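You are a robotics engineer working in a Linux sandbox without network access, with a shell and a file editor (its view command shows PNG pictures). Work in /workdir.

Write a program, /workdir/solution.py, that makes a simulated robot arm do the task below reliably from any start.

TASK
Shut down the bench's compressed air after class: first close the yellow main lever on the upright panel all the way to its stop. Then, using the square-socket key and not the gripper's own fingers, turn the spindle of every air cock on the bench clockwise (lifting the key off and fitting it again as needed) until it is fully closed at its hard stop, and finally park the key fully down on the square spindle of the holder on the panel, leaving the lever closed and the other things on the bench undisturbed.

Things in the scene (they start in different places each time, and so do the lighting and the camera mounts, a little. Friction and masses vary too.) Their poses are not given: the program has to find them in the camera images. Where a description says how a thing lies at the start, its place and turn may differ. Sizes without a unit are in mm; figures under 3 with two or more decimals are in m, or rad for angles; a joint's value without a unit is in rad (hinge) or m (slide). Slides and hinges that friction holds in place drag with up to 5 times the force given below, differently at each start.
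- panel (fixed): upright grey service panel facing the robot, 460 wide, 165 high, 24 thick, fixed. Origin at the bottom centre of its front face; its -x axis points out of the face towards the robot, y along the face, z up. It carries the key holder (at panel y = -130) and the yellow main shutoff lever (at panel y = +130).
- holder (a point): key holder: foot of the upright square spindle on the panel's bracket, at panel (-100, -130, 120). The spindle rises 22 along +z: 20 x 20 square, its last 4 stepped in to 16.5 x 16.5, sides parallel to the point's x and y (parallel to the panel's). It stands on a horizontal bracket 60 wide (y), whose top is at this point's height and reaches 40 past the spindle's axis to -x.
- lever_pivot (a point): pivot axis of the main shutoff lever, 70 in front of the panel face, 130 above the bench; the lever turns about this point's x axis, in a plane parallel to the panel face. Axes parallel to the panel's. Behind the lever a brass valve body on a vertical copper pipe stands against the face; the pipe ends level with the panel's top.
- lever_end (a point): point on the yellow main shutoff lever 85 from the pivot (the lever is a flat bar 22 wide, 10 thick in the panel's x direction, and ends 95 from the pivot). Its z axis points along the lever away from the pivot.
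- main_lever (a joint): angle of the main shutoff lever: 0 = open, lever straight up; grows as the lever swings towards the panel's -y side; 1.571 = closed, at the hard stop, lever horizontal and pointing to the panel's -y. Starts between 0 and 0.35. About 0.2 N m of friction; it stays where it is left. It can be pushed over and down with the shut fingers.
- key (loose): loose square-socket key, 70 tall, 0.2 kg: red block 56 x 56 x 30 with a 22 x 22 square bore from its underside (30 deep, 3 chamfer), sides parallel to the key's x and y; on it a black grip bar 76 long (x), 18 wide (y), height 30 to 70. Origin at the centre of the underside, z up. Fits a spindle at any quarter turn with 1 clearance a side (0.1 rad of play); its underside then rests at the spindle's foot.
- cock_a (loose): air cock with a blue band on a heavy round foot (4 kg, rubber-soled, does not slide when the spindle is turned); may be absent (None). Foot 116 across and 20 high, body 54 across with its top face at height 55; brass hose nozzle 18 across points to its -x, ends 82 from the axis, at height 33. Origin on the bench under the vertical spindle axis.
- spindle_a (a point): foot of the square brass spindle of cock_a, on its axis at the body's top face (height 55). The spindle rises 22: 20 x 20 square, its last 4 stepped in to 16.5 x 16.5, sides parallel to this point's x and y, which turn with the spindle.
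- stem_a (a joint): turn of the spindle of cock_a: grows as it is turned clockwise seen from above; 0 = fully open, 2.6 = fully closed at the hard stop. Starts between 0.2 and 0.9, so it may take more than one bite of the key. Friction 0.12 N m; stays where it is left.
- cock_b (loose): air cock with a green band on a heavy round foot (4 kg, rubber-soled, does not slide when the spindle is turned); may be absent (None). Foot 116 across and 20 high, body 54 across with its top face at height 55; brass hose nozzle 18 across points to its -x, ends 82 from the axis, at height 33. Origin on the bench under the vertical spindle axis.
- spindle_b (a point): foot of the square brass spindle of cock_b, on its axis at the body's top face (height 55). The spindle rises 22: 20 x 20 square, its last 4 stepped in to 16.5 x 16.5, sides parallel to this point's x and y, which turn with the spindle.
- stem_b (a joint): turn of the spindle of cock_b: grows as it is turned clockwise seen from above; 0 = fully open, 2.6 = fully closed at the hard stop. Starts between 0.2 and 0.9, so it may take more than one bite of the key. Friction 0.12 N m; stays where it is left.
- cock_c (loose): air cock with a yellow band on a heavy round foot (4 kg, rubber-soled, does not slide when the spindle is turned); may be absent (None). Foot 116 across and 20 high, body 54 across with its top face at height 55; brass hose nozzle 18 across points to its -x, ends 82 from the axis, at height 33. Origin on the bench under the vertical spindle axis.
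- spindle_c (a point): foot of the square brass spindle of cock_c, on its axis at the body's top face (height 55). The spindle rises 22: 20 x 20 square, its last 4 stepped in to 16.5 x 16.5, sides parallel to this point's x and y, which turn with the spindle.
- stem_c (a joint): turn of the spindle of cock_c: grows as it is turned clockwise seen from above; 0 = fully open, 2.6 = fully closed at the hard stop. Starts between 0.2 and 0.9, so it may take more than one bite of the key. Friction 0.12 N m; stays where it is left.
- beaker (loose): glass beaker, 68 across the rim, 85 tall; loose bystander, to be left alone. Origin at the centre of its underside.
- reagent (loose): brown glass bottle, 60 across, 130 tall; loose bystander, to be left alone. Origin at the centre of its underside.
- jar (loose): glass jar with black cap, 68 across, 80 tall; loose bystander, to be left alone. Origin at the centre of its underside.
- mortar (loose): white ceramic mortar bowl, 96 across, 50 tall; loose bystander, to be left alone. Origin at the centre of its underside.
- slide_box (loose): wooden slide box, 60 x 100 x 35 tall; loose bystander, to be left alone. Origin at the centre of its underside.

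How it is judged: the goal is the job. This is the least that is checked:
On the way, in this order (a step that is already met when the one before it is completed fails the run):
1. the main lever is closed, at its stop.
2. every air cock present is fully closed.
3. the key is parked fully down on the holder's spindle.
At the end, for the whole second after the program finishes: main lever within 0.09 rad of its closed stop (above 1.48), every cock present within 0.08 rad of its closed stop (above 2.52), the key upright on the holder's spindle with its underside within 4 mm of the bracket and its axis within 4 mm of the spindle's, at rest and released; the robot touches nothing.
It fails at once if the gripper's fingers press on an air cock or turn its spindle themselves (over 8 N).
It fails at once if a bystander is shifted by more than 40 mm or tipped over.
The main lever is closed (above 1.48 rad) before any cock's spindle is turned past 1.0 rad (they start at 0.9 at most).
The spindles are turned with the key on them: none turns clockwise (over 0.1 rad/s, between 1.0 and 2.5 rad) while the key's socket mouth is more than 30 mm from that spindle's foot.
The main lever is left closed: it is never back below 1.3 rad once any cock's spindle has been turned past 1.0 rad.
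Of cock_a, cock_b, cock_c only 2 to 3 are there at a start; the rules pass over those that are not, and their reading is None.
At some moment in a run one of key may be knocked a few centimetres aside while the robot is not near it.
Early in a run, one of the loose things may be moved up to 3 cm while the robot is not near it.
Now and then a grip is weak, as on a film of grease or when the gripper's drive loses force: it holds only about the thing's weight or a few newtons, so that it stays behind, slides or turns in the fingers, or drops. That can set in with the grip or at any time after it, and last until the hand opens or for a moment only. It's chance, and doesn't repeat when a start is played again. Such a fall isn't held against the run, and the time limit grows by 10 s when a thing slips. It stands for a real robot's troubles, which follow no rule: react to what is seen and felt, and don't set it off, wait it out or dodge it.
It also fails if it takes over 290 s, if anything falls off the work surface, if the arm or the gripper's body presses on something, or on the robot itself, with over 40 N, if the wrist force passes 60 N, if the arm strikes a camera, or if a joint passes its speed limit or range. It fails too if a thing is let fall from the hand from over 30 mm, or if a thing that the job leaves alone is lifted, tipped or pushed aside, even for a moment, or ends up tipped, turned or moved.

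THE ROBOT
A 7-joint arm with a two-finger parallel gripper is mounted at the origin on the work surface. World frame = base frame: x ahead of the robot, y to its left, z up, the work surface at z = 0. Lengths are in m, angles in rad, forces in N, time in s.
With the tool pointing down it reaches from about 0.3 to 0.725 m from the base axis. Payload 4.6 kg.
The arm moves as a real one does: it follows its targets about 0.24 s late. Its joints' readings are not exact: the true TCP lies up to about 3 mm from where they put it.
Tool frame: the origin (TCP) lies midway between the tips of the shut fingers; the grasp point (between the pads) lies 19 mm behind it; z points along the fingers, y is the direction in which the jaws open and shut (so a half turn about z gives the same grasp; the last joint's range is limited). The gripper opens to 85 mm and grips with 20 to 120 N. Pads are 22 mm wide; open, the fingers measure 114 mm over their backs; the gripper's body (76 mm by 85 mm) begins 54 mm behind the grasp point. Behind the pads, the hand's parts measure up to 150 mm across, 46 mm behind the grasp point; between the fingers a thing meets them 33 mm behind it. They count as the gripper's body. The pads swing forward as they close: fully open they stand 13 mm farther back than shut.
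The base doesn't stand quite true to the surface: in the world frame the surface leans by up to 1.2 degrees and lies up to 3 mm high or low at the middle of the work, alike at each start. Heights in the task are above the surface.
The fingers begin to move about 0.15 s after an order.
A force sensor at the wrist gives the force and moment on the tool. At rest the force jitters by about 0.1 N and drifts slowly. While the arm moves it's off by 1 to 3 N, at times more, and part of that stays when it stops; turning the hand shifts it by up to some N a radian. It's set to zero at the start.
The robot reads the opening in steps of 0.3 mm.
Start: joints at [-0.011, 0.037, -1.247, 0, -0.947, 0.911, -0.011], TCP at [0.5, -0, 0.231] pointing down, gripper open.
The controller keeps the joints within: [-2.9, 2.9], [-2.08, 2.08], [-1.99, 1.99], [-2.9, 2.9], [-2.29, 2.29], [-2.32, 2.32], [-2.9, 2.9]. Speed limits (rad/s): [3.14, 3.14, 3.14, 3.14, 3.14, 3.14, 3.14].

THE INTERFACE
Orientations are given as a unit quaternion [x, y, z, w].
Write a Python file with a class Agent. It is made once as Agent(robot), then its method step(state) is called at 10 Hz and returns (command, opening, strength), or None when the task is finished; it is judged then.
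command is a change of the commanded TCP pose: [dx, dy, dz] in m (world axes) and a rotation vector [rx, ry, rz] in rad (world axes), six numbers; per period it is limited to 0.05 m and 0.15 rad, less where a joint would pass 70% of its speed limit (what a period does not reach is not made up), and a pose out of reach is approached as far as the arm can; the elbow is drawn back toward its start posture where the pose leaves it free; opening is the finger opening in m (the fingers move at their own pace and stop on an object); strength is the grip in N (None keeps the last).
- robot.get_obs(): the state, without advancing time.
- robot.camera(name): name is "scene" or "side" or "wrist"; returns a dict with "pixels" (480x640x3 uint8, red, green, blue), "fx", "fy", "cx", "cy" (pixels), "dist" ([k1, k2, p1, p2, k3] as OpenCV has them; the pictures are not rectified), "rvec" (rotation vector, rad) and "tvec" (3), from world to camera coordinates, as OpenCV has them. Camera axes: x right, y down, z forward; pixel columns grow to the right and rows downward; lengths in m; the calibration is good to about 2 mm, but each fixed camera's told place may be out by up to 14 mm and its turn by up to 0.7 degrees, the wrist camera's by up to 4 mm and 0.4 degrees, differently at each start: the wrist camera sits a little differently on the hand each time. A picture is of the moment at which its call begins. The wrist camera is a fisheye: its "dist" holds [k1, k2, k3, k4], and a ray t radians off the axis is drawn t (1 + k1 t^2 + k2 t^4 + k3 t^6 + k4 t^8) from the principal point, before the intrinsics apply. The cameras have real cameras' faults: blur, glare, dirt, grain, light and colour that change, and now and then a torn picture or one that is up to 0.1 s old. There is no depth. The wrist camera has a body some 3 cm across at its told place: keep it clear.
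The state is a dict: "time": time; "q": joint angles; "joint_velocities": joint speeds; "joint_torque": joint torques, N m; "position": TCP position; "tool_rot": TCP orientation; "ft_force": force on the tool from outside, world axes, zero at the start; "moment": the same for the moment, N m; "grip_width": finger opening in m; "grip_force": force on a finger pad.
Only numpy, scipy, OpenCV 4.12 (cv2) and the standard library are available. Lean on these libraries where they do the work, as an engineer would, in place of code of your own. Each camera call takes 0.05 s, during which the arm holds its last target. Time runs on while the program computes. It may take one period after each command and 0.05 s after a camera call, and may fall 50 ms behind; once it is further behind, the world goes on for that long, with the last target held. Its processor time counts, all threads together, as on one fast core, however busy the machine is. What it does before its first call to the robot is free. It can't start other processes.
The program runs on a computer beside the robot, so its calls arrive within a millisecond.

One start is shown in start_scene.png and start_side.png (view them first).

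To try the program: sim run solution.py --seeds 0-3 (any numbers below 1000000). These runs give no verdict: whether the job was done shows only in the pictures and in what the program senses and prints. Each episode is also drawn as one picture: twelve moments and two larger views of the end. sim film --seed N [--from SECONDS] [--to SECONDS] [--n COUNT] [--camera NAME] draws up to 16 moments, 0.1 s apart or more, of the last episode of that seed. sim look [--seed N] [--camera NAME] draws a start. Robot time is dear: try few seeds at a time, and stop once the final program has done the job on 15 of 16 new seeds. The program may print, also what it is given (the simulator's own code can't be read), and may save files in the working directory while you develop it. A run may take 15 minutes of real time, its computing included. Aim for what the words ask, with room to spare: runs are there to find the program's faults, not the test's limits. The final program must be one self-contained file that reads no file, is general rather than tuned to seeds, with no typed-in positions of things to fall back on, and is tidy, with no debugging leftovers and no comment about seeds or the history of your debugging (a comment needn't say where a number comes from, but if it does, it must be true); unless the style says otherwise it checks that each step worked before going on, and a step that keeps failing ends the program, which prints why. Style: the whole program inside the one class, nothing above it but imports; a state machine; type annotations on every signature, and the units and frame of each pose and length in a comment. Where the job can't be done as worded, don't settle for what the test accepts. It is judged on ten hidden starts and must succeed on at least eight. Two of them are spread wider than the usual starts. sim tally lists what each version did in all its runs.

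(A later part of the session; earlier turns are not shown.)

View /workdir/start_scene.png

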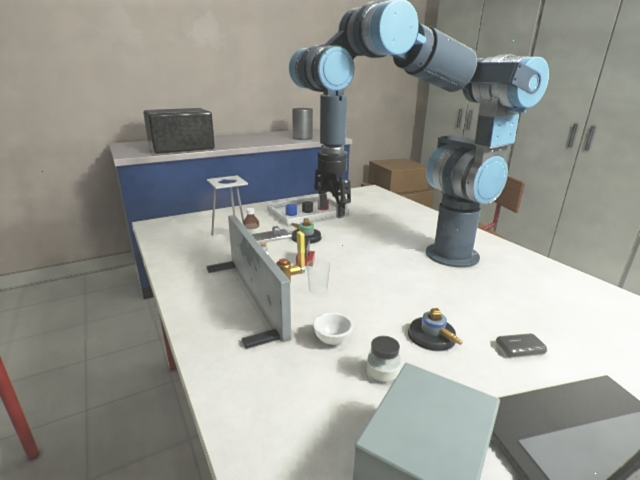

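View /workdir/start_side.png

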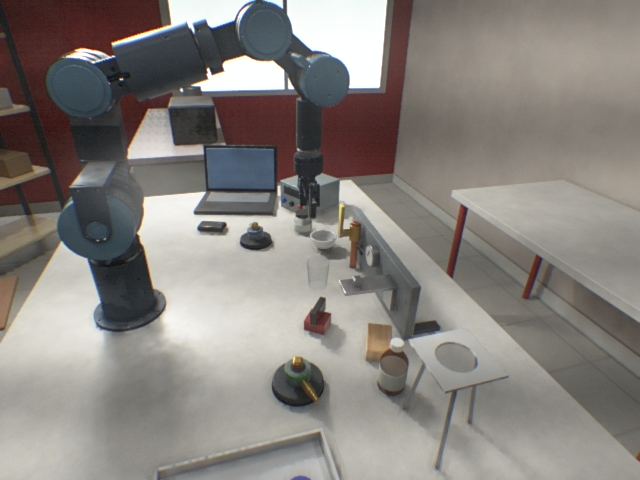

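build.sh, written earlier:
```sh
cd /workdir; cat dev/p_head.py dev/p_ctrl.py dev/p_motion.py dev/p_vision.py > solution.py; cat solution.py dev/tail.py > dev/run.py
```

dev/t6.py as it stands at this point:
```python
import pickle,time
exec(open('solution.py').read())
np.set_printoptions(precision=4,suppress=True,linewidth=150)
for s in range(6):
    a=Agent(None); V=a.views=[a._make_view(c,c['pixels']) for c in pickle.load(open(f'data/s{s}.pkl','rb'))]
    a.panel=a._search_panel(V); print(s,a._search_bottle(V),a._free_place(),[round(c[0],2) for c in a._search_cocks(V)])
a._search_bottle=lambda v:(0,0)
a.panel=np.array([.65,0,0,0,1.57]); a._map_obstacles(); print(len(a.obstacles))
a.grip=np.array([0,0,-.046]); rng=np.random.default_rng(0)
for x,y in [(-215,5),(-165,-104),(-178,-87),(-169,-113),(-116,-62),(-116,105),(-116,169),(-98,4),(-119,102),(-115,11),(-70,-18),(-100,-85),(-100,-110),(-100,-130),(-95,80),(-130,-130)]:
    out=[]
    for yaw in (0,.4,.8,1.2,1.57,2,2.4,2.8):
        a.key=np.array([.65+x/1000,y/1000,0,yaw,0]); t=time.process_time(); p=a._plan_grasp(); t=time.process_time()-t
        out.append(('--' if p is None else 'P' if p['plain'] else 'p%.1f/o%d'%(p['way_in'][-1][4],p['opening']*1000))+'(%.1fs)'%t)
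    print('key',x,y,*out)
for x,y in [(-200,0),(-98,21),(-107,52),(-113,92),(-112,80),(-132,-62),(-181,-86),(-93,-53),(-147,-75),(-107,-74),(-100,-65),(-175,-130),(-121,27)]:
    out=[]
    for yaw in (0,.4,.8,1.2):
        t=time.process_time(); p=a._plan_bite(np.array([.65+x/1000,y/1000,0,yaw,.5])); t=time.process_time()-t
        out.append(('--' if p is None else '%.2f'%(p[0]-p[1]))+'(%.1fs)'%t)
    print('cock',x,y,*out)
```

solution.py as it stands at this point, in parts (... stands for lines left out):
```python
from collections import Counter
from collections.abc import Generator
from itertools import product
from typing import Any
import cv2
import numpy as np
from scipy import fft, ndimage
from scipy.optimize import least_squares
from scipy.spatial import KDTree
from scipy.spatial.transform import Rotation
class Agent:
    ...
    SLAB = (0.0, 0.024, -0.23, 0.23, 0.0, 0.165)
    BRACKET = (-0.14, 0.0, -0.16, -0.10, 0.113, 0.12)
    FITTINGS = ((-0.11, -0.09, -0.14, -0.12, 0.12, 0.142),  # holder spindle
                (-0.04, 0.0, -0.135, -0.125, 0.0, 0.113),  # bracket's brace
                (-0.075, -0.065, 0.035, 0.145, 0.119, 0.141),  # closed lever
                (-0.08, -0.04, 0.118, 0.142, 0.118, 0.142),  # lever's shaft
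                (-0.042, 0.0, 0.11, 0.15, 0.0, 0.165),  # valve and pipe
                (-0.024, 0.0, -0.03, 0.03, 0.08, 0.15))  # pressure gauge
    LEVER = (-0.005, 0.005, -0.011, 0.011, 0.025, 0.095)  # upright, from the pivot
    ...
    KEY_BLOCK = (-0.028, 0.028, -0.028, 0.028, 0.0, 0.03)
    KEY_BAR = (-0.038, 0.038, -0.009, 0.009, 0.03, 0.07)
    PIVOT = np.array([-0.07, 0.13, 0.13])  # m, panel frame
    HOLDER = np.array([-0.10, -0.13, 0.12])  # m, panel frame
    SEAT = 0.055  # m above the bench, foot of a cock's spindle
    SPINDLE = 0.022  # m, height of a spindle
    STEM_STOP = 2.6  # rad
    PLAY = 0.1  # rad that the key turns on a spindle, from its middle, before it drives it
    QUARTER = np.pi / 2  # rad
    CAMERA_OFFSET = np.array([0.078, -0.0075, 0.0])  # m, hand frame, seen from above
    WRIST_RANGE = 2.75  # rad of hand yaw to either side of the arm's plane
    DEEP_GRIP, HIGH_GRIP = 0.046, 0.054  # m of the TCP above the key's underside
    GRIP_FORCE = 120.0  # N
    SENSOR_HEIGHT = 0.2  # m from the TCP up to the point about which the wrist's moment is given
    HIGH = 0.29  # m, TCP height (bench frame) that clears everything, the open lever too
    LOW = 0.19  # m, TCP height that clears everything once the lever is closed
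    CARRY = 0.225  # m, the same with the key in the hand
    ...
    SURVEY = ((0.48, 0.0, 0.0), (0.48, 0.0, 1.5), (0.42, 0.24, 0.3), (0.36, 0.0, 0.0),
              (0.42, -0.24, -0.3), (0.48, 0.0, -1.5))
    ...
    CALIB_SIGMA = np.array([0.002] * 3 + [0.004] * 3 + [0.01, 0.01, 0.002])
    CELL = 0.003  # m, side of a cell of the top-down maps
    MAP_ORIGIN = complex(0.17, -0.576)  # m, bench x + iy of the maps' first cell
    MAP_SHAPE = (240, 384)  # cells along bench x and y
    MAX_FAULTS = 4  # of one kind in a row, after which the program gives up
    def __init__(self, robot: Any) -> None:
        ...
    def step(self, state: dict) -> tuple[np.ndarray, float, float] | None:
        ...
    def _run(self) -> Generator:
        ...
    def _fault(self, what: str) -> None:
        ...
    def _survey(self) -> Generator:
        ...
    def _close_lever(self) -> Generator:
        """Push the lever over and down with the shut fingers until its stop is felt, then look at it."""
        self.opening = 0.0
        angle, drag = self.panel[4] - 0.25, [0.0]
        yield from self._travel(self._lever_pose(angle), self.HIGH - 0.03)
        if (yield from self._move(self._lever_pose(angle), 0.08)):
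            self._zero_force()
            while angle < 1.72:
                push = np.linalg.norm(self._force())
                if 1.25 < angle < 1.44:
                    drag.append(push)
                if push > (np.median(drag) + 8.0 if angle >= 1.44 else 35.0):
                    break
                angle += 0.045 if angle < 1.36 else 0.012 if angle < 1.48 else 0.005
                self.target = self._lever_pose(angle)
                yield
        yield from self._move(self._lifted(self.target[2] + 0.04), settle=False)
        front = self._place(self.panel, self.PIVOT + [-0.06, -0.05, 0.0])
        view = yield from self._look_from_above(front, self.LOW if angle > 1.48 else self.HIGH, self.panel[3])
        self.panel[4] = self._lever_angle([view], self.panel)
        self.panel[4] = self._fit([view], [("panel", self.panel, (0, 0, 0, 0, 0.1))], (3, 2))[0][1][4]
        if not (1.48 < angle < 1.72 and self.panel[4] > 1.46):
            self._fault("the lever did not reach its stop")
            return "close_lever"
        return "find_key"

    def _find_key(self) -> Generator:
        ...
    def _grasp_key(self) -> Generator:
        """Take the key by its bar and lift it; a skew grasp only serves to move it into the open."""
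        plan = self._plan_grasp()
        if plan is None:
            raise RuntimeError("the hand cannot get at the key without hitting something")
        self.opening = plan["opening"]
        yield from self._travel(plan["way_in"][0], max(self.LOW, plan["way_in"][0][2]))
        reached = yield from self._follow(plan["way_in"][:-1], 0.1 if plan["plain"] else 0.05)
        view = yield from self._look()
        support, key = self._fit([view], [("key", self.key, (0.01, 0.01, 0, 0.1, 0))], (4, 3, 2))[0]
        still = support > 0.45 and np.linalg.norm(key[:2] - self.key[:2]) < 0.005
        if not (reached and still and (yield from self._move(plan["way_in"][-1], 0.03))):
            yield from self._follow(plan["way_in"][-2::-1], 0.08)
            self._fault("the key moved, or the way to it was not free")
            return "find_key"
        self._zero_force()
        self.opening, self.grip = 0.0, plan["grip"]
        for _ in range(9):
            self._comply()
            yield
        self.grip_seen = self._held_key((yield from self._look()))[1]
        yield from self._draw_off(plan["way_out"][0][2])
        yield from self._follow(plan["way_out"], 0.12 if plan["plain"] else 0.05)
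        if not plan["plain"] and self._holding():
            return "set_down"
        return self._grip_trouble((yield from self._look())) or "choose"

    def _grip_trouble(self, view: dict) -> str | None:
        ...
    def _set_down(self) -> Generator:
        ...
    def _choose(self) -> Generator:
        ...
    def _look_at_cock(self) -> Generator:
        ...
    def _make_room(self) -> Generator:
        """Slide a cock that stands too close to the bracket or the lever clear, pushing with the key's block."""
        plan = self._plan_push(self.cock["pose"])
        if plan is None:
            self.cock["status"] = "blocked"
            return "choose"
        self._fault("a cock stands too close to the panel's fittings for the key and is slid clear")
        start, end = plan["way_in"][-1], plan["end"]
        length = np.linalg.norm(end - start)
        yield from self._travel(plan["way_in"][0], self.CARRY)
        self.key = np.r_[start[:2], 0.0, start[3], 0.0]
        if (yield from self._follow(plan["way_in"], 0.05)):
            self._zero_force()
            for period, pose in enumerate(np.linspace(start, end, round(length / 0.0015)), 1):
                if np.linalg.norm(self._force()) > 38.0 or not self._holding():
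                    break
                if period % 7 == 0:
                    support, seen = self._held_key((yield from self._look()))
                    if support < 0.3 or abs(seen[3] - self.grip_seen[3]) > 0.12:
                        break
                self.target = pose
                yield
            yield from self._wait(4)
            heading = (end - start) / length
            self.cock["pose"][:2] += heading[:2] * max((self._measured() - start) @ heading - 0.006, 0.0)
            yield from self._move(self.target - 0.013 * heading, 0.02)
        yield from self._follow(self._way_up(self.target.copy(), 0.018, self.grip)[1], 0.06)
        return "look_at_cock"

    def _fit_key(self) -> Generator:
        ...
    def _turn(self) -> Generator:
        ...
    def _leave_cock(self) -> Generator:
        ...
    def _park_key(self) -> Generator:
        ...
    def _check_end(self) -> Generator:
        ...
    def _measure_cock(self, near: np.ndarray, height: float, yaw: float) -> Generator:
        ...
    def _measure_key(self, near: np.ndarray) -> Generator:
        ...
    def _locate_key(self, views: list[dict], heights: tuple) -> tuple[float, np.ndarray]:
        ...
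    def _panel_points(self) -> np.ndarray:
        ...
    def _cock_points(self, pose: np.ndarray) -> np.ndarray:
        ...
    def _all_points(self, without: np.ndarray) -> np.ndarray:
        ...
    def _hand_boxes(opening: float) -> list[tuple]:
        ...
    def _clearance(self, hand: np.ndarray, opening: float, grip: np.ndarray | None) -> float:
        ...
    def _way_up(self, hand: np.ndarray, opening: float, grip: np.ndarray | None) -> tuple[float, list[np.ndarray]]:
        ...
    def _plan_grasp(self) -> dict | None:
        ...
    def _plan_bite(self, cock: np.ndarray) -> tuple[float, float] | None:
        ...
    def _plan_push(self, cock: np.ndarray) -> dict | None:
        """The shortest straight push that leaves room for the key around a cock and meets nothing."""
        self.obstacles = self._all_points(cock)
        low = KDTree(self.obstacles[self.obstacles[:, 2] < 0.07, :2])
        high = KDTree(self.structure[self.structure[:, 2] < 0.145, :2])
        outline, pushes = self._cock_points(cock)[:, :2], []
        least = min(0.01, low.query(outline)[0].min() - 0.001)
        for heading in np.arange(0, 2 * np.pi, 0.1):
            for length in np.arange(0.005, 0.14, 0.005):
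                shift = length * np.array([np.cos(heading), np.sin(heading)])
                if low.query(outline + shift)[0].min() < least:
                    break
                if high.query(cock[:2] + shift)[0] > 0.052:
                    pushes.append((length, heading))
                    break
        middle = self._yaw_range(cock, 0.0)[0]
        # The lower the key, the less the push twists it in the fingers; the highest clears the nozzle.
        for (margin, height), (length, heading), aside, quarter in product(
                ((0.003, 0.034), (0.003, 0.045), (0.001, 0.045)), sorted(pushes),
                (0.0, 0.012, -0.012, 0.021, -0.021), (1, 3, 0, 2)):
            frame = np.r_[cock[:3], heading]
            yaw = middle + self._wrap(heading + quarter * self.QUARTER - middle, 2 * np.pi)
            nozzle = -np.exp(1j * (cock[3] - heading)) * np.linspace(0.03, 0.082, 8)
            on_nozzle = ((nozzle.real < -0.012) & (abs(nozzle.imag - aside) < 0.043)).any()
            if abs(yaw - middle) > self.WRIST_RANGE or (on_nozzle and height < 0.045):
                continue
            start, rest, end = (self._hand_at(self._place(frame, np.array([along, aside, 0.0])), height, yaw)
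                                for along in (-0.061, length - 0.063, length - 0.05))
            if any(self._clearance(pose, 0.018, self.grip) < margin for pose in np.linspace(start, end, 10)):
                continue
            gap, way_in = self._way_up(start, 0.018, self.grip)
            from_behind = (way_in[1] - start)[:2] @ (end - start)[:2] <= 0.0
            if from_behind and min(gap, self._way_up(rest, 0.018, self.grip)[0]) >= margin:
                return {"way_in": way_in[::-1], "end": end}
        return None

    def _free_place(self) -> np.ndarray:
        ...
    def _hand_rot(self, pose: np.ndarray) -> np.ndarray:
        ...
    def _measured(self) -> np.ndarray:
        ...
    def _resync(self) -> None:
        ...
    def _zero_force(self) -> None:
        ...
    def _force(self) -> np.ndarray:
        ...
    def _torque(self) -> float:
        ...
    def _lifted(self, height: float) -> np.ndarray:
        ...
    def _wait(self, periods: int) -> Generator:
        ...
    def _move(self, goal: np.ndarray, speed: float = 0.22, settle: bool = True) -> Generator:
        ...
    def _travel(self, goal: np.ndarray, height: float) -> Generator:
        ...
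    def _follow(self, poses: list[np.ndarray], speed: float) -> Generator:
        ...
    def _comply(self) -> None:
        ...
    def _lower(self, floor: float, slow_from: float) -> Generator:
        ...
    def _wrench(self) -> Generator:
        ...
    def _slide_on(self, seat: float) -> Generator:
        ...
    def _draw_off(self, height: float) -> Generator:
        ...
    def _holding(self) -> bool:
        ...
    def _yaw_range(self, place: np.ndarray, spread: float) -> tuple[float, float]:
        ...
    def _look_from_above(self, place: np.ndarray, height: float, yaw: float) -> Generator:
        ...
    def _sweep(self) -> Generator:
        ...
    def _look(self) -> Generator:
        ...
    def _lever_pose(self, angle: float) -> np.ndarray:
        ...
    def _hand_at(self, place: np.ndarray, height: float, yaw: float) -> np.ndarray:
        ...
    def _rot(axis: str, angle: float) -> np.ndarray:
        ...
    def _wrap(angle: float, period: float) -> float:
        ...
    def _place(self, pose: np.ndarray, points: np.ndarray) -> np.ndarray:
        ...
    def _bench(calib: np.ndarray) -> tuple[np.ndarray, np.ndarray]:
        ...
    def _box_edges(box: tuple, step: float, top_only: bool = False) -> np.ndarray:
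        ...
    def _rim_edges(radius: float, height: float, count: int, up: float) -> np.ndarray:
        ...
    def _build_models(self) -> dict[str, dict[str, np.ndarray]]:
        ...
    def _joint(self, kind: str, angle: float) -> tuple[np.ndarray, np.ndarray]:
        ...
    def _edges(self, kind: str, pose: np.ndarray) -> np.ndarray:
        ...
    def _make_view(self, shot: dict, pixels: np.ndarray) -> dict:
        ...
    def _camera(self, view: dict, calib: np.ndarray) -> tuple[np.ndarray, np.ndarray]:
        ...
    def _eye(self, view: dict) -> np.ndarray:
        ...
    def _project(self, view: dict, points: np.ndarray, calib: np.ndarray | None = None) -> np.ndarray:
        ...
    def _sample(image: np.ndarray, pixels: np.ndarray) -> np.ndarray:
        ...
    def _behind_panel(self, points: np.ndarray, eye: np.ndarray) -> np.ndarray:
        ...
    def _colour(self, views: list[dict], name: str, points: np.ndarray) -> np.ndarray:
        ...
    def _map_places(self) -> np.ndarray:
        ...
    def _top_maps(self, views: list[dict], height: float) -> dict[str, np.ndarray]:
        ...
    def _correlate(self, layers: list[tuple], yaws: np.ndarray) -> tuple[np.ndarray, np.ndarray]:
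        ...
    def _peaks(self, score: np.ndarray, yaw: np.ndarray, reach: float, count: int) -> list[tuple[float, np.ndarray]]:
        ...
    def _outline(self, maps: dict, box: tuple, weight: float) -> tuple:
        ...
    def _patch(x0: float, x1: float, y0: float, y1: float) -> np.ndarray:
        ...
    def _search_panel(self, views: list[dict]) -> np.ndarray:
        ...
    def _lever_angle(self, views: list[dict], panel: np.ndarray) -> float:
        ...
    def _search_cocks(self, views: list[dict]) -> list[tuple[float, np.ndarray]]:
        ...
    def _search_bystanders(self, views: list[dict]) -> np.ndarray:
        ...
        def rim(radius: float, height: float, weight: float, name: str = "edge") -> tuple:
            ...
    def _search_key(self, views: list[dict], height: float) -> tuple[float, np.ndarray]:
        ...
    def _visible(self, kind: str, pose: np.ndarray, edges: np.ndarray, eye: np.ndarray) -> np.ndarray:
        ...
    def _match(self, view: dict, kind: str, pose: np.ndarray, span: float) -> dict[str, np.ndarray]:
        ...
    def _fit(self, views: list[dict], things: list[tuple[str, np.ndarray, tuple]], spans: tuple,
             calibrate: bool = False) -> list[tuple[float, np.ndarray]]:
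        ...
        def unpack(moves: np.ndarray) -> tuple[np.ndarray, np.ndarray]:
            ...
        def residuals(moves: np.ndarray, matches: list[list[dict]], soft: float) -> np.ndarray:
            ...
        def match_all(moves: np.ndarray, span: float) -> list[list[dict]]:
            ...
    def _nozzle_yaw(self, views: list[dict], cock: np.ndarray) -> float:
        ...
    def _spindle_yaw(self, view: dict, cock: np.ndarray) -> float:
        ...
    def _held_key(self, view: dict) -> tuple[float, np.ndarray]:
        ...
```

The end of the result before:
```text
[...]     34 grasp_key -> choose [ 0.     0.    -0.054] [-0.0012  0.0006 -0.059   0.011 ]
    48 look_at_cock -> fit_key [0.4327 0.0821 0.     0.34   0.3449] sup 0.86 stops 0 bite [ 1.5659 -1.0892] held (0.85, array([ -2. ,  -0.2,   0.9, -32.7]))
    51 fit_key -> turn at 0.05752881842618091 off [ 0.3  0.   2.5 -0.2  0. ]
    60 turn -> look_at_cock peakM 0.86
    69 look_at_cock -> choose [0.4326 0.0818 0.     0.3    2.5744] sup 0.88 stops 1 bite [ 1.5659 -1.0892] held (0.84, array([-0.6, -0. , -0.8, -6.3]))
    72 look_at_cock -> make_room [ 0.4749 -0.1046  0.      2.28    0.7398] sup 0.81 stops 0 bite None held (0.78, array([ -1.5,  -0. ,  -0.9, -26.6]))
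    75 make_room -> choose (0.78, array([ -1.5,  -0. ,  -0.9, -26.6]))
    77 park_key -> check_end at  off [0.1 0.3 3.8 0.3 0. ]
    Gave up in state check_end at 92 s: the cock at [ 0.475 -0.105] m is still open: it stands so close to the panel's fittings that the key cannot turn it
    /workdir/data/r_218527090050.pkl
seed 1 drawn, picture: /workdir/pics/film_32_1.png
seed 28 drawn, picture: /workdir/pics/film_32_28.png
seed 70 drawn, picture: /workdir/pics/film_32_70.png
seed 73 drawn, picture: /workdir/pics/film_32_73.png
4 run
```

```bash
cd /workdir; python3 - <<'E'
s=open('dev/p_ctrl.py').read()
s=s.replace('''            self._zero_force()
            for period, pose in enumerate(''','''            self._zero_force()
            in_sight, before = self._held_key((yield from self._look()))
            for period, pose in enumerate(''').replace('''                if period % 7 == 0:
''','''                if in_sight > 0.5 and period % 7 == 0:
''').replace("if support < 0.3 or abs(seen[3] - self.grip_seen[3]) > 0.12:","if support < 0.3 or abs(seen[3] - before[3]) > 0.12:")
s=s.replace("least = min(0.01,","least = min(0.006,").replace("> 0.052:","> 0.046:").replace("2 * np.pi, 0.1):\n            for length","2 * np.pi, 0.06):\n            for length")
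s=s.replace("(0.001, 0.045))","(0.0, 0.045))").replace("0.021, -0.021","0.022, -0.022").replace("(-0.061, length - 0.063","(-0.06, length - 0.063").replace("@ heading - 0.006","@ heading - 0.005")
s=s.replace("np.linspace(start, end, 10))","np.linspace(start, end, 8))")
open('dev/p_ctrl.py','w').write(s)
E
sh dev/build.sh
cat > dev/t10.py <<'E'
import pickle,time
exec(open('solution.py').read())
np.set_printoptions(precision=3,suppress=True,linewidth=150)
for s in (28,62,70,73,58,56):
    a=Agent(None); V=[a._make_view(c,c['pixels']) for c in pickle.load(open(f'data/s{s}.pkl','rb'))]
    def sweep():
        return V; yield
    a._sweep=sweep; a._resync=lambda:0
    list(a._survey()); a.grip=np.array([0,0,-a.grip_height])
    loc=lambda p:((p[:3]-a.panel[:3])@a._rot('z',a.panel[3])*1000).round()[:2]
    for c in a.cocks:
        if a._plan_bite(c['pose']) is None:
          p0=c['pose'].copy()
          for d in ((0,0),(1.5,0),(-1.5,0),(0,1.5),(0,-1.5)):
            c['pose']=p0+np.r_[d,0,0,0]/1000; t=time.process_time()
            p=a._plan_push(c['pose']); print(s,loc(c['pose']),'noz %.1f'%c['pose'][3],p and (*[loc(w) for w in p['way_in'][1:]],loc(p['end']),round(p['end'][2]-.054,3),round(p['end'][3]-a.panel[3],2)),'%.1fs'%(time.process_time()-t))
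E
OMP_NUM_THREADS=1 OPENBLAS_NUM_THREADS=1 python3 dev/t10.py | sed 's/array//g; s/np.float64//g'
```

```text
28 [-108. -179.] noz 4.4 (([ -48., -200.]), ([ -48., -200.]), ([-133., -201.]), (0.034), (0.01)) 0.2s
28 [-106. -179.] noz 4.4 (([ -45., -197.]), ([ -45., -197.]), ([-130., -202.]), (0.034), (0.07)) 0.2s
28 [-109. -179.] noz 4.4 (([ -51., -204.]), ([ -51., -204.]), ([-136., -199.]), (0.034), (-0.05)) 0.3s
28 [-108. -177.] noz 4.4 (([ -48., -199.]), ([ -48., -199.]), ([-133., -199.]), (0.034), (0.01)) 0.2s
28 [-108. -180.] noz 4.4 (([-185., -139.]), ([-167., -156.]), ([-130., -190.]), (0.034), (0.84)) 0.3s
62 [-106.  -98.] noz 5.8 None 4.1s
62 [-104.  -98.] noz 5.8 None 4.2s
62 [-107.  -98.] noz 5.8 None 4.3s
62 [-106.  -97.] noz 5.8 (([-46., -61.]), ([-46., -73.]), ([-141.,  -76.]), (0.045), (0.03)) 3.9s
62 [-106. -100.] noz 5.8 None 4.1s
70 [-112. -169.] noz 2.3 (([ -56., -199.]), ([ -56., -199.]), ([-140., -187.]), (0.045), (-0.14)) 1.8s
70 [-111. -169.] noz 2.3 (([ -56., -202.]), ([ -56., -202.]), ([-145., -184.]), (0.045), (-0.2)) 3.9s
70 [-114. -169.] noz 2.3 (([ -58., -199.]), ([ -58., -199.]), ([-142., -187.]), (0.045), (-0.14)) 2.0s
70 [-112. -167.] noz 2.3 (([ -56., -198.]), ([ -56., -198.]), ([-140., -185.]), (0.045), (-0.14)) 3.5s
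70 [-112. -170.] noz 2.3 (([ -56., -201.]), ([ -56., -201.]), ([-140., -188.]), (0.045), (-0.14)) 1.9s
73 [-105.  -74.] noz 1.1 (([-44., -65.]), ([-44., -65.]), ([-129.,  -61.]), (0.034), (-0.04)) 0.5s
73 [-103.  -74.] noz 1.1 (([-43., -65.]), ([-43., -65.]), ([-128.,  -61.]), (0.034), (-0.04)) 0.5s
73 [-106.  -74.] noz 1.1 (([-46., -61.]), ([-46., -61.]), ([-131.,  -63.]), (0.034), (0.02)) 0.5s
73 [-105.  -73.] noz 1.1 (([-44., -63.]), ([-44., -63.]), ([-124.,  -60.]), (0.034), (-0.04)) 0.5s
73 [-105.  -76.] noz 1.1 (([-45., -63.]), ([-45., -63.]), ([-135.,  -64.]), (0.045), (0.02)) 2.1s
58 [-144.  -74.] noz 1.4 (([-84., -63.]), ([-84., -63.]), ([-129.,  -63.]), (0.034), (-0.01)) 2.7s
58 [-142.  -74.] noz 1.4 (([-68., -60.]), ([-80., -60.]), ([-125.,  -54.]), (0.034), (-0.13)) 1.5s
58 [-145.  -75.] noz 1.4 (([-86., -60.]), ([-86., -60.]), ([-131.,  -62.]), (0.034), (0.05)) 3.6s
58 [-144.  -73.] noz 1.4 (([-81., -63.]), ([-81., -63.]), ([-120.,  -55.]), (0.034), (-0.19)) 1.1s
58 [-144.  -76.] noz 1.4 (([-81., -62.]), ([-81., -62.]), ([-126.,  -56.]), (0.034), (-0.13)) 1.4s
56 [-107.   52.] noz 0.5 (([-91., -10.]), ([-91., -10.]), ([-111.,   19.]), (0.034), (-2.54)) 0.8s
56 [-106.   52.] noz 0.5 (([-86.,  -9.]), ([-86.,  -9.]), ([-107.,   19.]), (0.034), (-2.48)) 0.5s
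56 [-109.   52.] noz 0.5 (([-89.,  -9.]), ([-89.,  -9.]), ([-107.,   15.]), (0.034), (-2.48)) 0.4s
56 [-107.   54.] noz 0.5 (([-91.,  -8.]), ([-91.,  -8.]), ([-111.,   20.]), (0.034), (-2.54)) 0.8s
56 [-107.   51.] noz 0.5 (([-91., -11.]), ([-91., -11.]), ([-111.,   17.]), (0.034), (-2.54)) 0.8s
```

```bash
cd /workdir; sim run dev/run.py --seeds 28,73,70,56 | cut -c1-200
```

```text
seed 28: ran (215.43 s, 4.23 s of it while the program computed)
  peaks (forces smoothed over 0.04 s; joint_speed as a share of its limit): {'wrist_N': 40.07, 'joint_speed': 0.49}
  printed:
    0 survey -> close_lever [0.674  0.0839 0.     0.0324 0.0944] calib [ 0.0008 -0.0011 -0.001   0.0049 -0.004   0.0066 -0.0054  0.0025  0.0006] cocks [[-0.108, -0.179], [-0.199, 0.093], [-0.09, 0.282
    14 close_lever -> find_key 1.551
    29 find_key -> grasp_key [ 0.4862 -0.3472  0.      1.5751  0.    ] (0.84, array([ 0.4862, -0.3472,  0.    ,  1.5751,  0.    ]))
    34 grasp_key -> choose [-0.     0.    -0.054] [-0.0004  0.0008 -0.0536  0.0286]
    47 look_at_cock -> make_room [ 0.5715 -0.0989  0.      4.44    0.3072] sup 0.83 stops 0 bite None held (0.82, array([  0.3,  -0. ,  -1.2, -16.1]))
    52 s: a cock stands too close to the panel's fittings for the key and is slid clear
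    52 make_room -> look_at_cock (0.61, array([  0.4,   3.4,   0.4, -64.7]))
    68 s: the key shifted in the fingers
    67 look_at_cock -> set_down [ 0.5745 -0.1015  0.      4.44    0.2743] sup 0.71 stops 0 bite None held (0.57, array([ -0.7,   1.4,  -5.2, -47.2]))
    68 set_down -> find_key 
    77 find_key -> grasp_key [ 0.2966 -0.0059  0.      1.0211  0.    ] (0.77, array([ 0.2966, -0.0059,  0.    ,  1.0211,  0.    ]))
    81 grasp_key -> choose [ 0.     0.    -0.054] [-0.0011  0.0004 -0.0571  0.0177]
    92 look_at_cock -> fit_key [0.4716 0.1698 0.     2.06   0.7366] sup 0.68 stops 0 bite [ 1.3234 -0.94  ] held (0.84, array([ -1.7,   0.3,  -0.1, -36.6]))
    94 fit_key -> turn at 0.056453386667636725 off [ 0.4  0.1  1.5 -0.2  0. ]
    103 turn -> look_at_cock peakM 0.51
    112 look_at_cock -> choose [0.4715 0.1698 0.     2.06   2.6144] sup 0.77 stops 1 bite [ 1.3234 -0.94  ] held (0.78, array([  0. ,   0.2,  -0.7, -12.3]))
    113 look_at_cock -> fit_key [0.5756 0.3616 0.     1.6    0.5611] sup 0.84 stops 0 bite [ 1.0389 -1.4   ] held (0.8, array([ -1.9,   0.2,  -0.2, -34.1]))
    117 fit_key -> turn at 0.0568520689773351 off [ 0.2  0.2  1.9 -0.2  0. ]
    127 turn -> look_at_cock peakM 0.70
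    136 look_at_cock -> choose [0.5764 0.3614 0.     1.58   2.6019] sup 0.85 stops 1 bite [ 1.0389 -1.4   ] held (0.75, array([  0.2,   0.3,  -0.5, -10.6]))
    138 look_at_cock -> make_room [ 0.5743 -0.1012  0.      4.44    0.2875] sup 0.84 stops 0 bite None held (0.79, array([-0.1,  0.1, -0.7, -5.6]))
    142 s: a cock stands too close to the panel's fittings for the key and is slid clear
    142 make_room -> look_at_cock (0.1, array([  0.6,  -2.9,   3.3, -14.4]))
    159 look_at_cock -> fit_key [ 0.5018 -0.1032  0.      4.38    0.2678] sup 0.82 stops 0 bite [-0.6002 -2.3128] held (0.8, array([-0.1,  0.2, -0.8, -3.5]))
    161 fit_key -> turn at 0.057973078424550496 off [0.  0.2 3.  0.7 0. ]
    172 turn -> look_at_cock peakM 0.70
    179 look_at_cock -> fit_key [ 0.502  -0.1033  0.      4.4     1.8278] sup 0.83 stops 0 bite [-0.5694 -1.7416] held (0.68, array([ -1.4,   0.2,   0.7, -45.3]))
    180 fit_key -> turn at 0.057981362670037444 off [-0.   0.2  3.   0.6  0. ]
    190 turn -> look_at_cock peakM 0.76
    197 look_at_cock -> choose [ 0.5021 -0.1033  0.      4.4     2.6282] sup 0.81 stops 1 bite [-0.5694 -1.7416] held (0.68, array([ -1.3,   0.3,   0.9, -41.8]))
    199 park_key -> check_end at  off [ 0.4 -0.3  3.7  0.4  0. ]
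    211 check_end -> done [ 0.5779 -0.0509  0.12   -1.5384  0.    ] (0.81, array([ 0.5788, -0.0496,  0.12  ,  1.6024,  0.    ]))
    /workdir/data/r_218742763475.pkl
seed 73: ran (134.12 s, 4.87 s of it while the program computed)
  peaks (forces smoothed over 0.04 s; joint_speed as a share of its limit): {'wrist_N': 25.71, 'joint_speed': 0.49}
  printed:
    0 survey -> close_lever [ 0.6889 -0.0908  0.     -0.0977  0.1452] calib [ 0.0015 -0.0013 -0.0018  0.0011 -0.0092  0.0075 -0.0083 -0.0021  0.0013] cocks [[-0.216, 0.054], [-0.105, -0.074]]
    14 close_lever -> find_key 1.576
    29 find_key -> grasp_key [0.5055 0.3154 0.     1.8767 0.    ] (0.87, array([0.5055, 0.3154, 0.    , 1.8767, 0.    ]))
    33 grasp_key -> choose [ 0.     0.    -0.054] [-0.0035 -0.0001 -0.0551 -0.021 ]
    49 look_at_cock -> fit_key [ 0.4795 -0.0161  0.      1.22    0.2737] sup 0.89 stops 0 bite [ 0.9463 -1.78  ] held (0.79, array([ 1.7, -0. , -1.5, 31.7]))
    52 fit_key -> turn at 0.05551427468025511 off [ 0.3 -0.   0.5 -0.3  0. ]
    61 turn -> look_at_cock peakM 0.54
    70 look_at_cock -> choose [ 0.4791 -0.0162  0.      1.2     2.5882] sup 0.92 stops 1 bite [ 0.9463 -1.78  ] held (0.79, array([ 1.8,  0. , -0.8, 33.4]))
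    72 look_at_cock -> make_room [ 0.5773 -0.155   0.      1.12    0.8065] sup 0.91 stops 0 bite None held (0.8, array([ 1.7, -0. , -1.8, 31.2]))
    76 s: a cock stands too close to the panel's fittings for the key and is slid clear
    76 make_room -> look_at_cock (0.11, array([ 2.5, -2.4,  0.6, 32.1]))
    93 look_at_cock -> fit_key [ 0.5046 -0.1502  0.      1.18    0.8382] sup 0.86 stops 0 bite [ 1.9126 -0.2492] held (0.83, array([ 1.6,  0. , -2. , 31.1]))
    95 fit_key -> turn at 0.05592085269973287 off [ 0.3 -0.2  0.9  7.1  0. ]
    106 turn -> look_at_cock peakM 0.56
    115 look_at_cock -> choose [ 0.5045 -0.15    0.      1.18    2.6235] sup 0.86 stops 1 bite [ 1.9126 -0.2492] held (0.84, array([ 1.9,  0.2, -1. , 32.1]))
    117 park_key -> check_end at  off [ 1.  -0.2  1.5 -2.9  0. ]
    129 check_end -> done [ 0.5768 -0.212   0.12   -0.0977  0.    ] (0.8, array([ 0.5767, -0.2115,  0.12  ,  3.043 ,  0.    ]))
    /workdir/data/r_218742944759.pkl
seed 70: ran (201.59 s, 7.69 s of it while the program computed)
  peaks (forces smoothed over 0.04 s; joint_speed as a share of its limit): {'wrist_N': 37.71, 'joint_speed': 0.51}
  printed:
    0 survey -> close_lever [ 0.5964  0.0573  0.     -0.0574  0.214 ] calib [-0.     -0.0004 -0.002  -0.0025 -0.0086  0.0099 -0.0046  0.0017  0.0018] cocks [[-0.165, 0.015], [-0.112, -0.169]]
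    14 close_lever -> find_key 1.556
    30 find_key -> grasp_key [0.3252 0.3542 0.     2.0553 0.    ] (0.83, array([0.3252, 0.3542, 0.    , 2.0553, 0.    ]))
    34 grasp_key -> choose [ 0.     0.    -0.054] [-0.0013  0.0006 -0.0589  0.0099]
    48 look_at_cock -> fit_key [0.4327 0.0821 0.     0.34   0.3475] sup 0.87 stops 0 bite [ 1.5633 -1.0892] held (0.85, array([ -1.9,  -0.2,   0.8, -31.7]))
    51 fit_key -> turn at 0.057520106309707504 off [ 0.5  0.1  2.5 -0.7  0. ]
    60 turn -> look_at_cock peakM 0.74
    69 look_at_cock -> choose [0.4326 0.0818 0.     0.3    2.5726] sup 0.91 stops 1 bite [ 1.5633 -1.0892] held (0.84, array([-0.4, -0. , -0.7, -5. ]))
    72 look_at_cock -> make_room [ 0.4749 -0.1047  0.      2.28    0.7525] sup 0.83 stops 0 bite None held (0.78, array([ -1.5,  -0. ,  -1. , -25.2]))
    75 s: a cock stands too close to the panel's fittings for the key and is slid clear
    75 make_room -> look_at_cock (0.9, array([   3.1,   -0.2,    0.8, -200.5]))
    95 s: the key shifted in the fingers
    91 look_at_cock -> set_down [ 0.4747 -0.1046  0.      2.28    0.7325] sup 0.84 stops 0 bite None held (0.85, array([   2.8,    0.1,   -0.5, -131.8]))
    95 set_down -> find_key 
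    103 find_key -> grasp_key [ 0.2976 -0.1846  0.      1.0037  0.    ] (0.89, array([ 0.2976, -0.1846,  0.    ,  1.0037,  0.    ]))
    106 grasp_key -> choose [ 0.     0.    -0.054] [-0.0016  0.0001 -0.0565  0.0111]
    119 look_at_cock -> make_room [ 0.475  -0.1047  0.      2.28    0.7386] sup 0.84 stops 0 bite None held (0.8, array([-0. , -0. , -1. , -4.3]))
    120 s: a cock stands too close to the panel's fittings for the key and is slid clear
    120 make_room -> look_at_cock (0.9, array([ -0.1,   0.2,  -0.6, -55.2]))
    142 look_at_cock -> fit_key [ 0.4055 -0.0908  0.      2.28    0.7354] sup 0.85 stops 0 bite [1.5446 0.4896] held (0.8, array([-0.2,  0.2, -1. , -5.7]))
    144 fit_key -> turn at 0.05593222353610892 off [-0.   0.3  0.9  1.5  0. ]
    154 turn -> look_at_cock peakM 0.74
    160 look_at_cock -> fit_key [ 0.4055 -0.0909  0.      2.28    1.6135] sup 0.84 stops 0 bite [-0.9043 -2.2908] held (0.85, array([-0.3,  0.2, -1.1, -4.8]))
    161 fit_key -> turn at 0.056090951165122395 off [  0.1   0.    1.1 -15.1   0. ]
    175 turn -> look_at_cock peakM 0.74
    182 look_at_cock -> choose [ 0.4054 -0.0913  0.      2.32    2.6108] sup 0.85 stops 1 bite [-0.9043 -2.2908] held (0.79, array([-0.1,  0.2, -0.5, -3.1]))
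    185 park_key -> check_end at  off [ 0.2 -0.2  1.9  0.8  0. ]
    197 check_end -> done [ 0.4895 -0.0675  0.12   -1.6282  0.    ] (0.76, array([ 0.4898, -0.0663,  0.12  ,  1.5079,  0.    ]))
    /workdir/data/r_218742883975.pkl
seed 56: ran (133.27 s, 3.87 s of it while the program computed)
  peaks (forces smoothed over 0.04 s; joint_speed as a share of its limit): {'wrist_N': 25.73, 'joint_speed': 0.49}
  printed:
    0 survey -> close_lever [ 0.6445 -0.0666  0.     -0.0167  0.1553] calib [ 0.0036 -0.0022 -0.0016  0.0024 -0.0047  0.0078 -0.0055  0.0058  0.0009] cocks [[-0.107, 0.052], [-0.13, 0.205]]
    14 close_lever -> find_key 1.546
    29 find_key -> grasp_key [0.5286 0.291  0.     0.371  0.    ] (0.84, array([0.5286, 0.291 , 0.    , 0.371 , 0.    ]))
    32 grasp_key -> choose [ 0.     0.    -0.054] [-0.0005  0.0001 -0.0577 -0.0041]
    45 look_at_cock -> fit_key [0.5179 0.1402 0.     6.24   0.6487] sup 0.90 stops 0 bite [ 0.8789 -1.4724] held (0.78, array([ -1.5,   0.1,   1.9, -29.1]))
    47 fit_key -> turn at 0.05578578020765405 off [ 0.4 -0.1  0.8 -4.2  0. ]
    57 turn -> look_at_cock peakM 0.59
    66 look_at_cock -> choose [0.5177 0.1403 0.     6.22   2.5842] sup 0.93 stops 1 bite [ 0.8789 -1.4724] held (0.83, array([-0.3,  0.3, -0.4, -3.3]))
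    67 look_at_cock -> make_room [ 0.5383 -0.0132  0.      0.54    0.7086] sup 0.86 stops 0 bite None held (0.87, array([ -1.9,   0.2,   0.6, -21.5]))
    71 s: a cock stands too close to the panel's fittings for the key and is slid clear
    71 make_room -> look_at_cock (0.71, array([ 0.7, -0.3,  2.1, -4.9]))
    91 look_at_cock -> fit_key [0.5248 0.0074 0.     0.56   0.7184] sup 0.87 stops 0 bite [ 1.4124 -0.8692] held (0.85, array([ -1.8,   0.3,   0.6, -25.8]))
    96 fit_key -> turn at 0.056482813155639584 off [  0.4  -0.3   1.5 -17.6   0. ]
    106 turn -> look_at_cock peakM 0.59
    114 look_at_cock -> choose [0.5246 0.0075 0.     0.54   2.6066] sup 0.90 stops 1 bite [ 1.4124 -0.8692] held (0.73, array([ 0.2,  0.5,  0.5, -3.1]))
    116 park_key -> check_end at  off [ 0.3 -0.1  2.6 -2.8  0. ]
    128 check_end -> done [ 0.5427 -0.1958  0.12   -0.0167  0.    ] (0.91, array([ 0.5433, -0.1948,  0.12  ,  3.1287,  0.    ]))
    /workdir/data/r_218742747494.pkl
seed 28 drawn, picture: /workdir/pics/film_36_28.png
seed 56 drawn, picture: /workdir/pics/film_36_56.png
seed 70 drawn, picture: /workdir/pics/film_36_70.png
seed 73 drawn, picture: /workdir/pics/film_36_73.png
4 run
```

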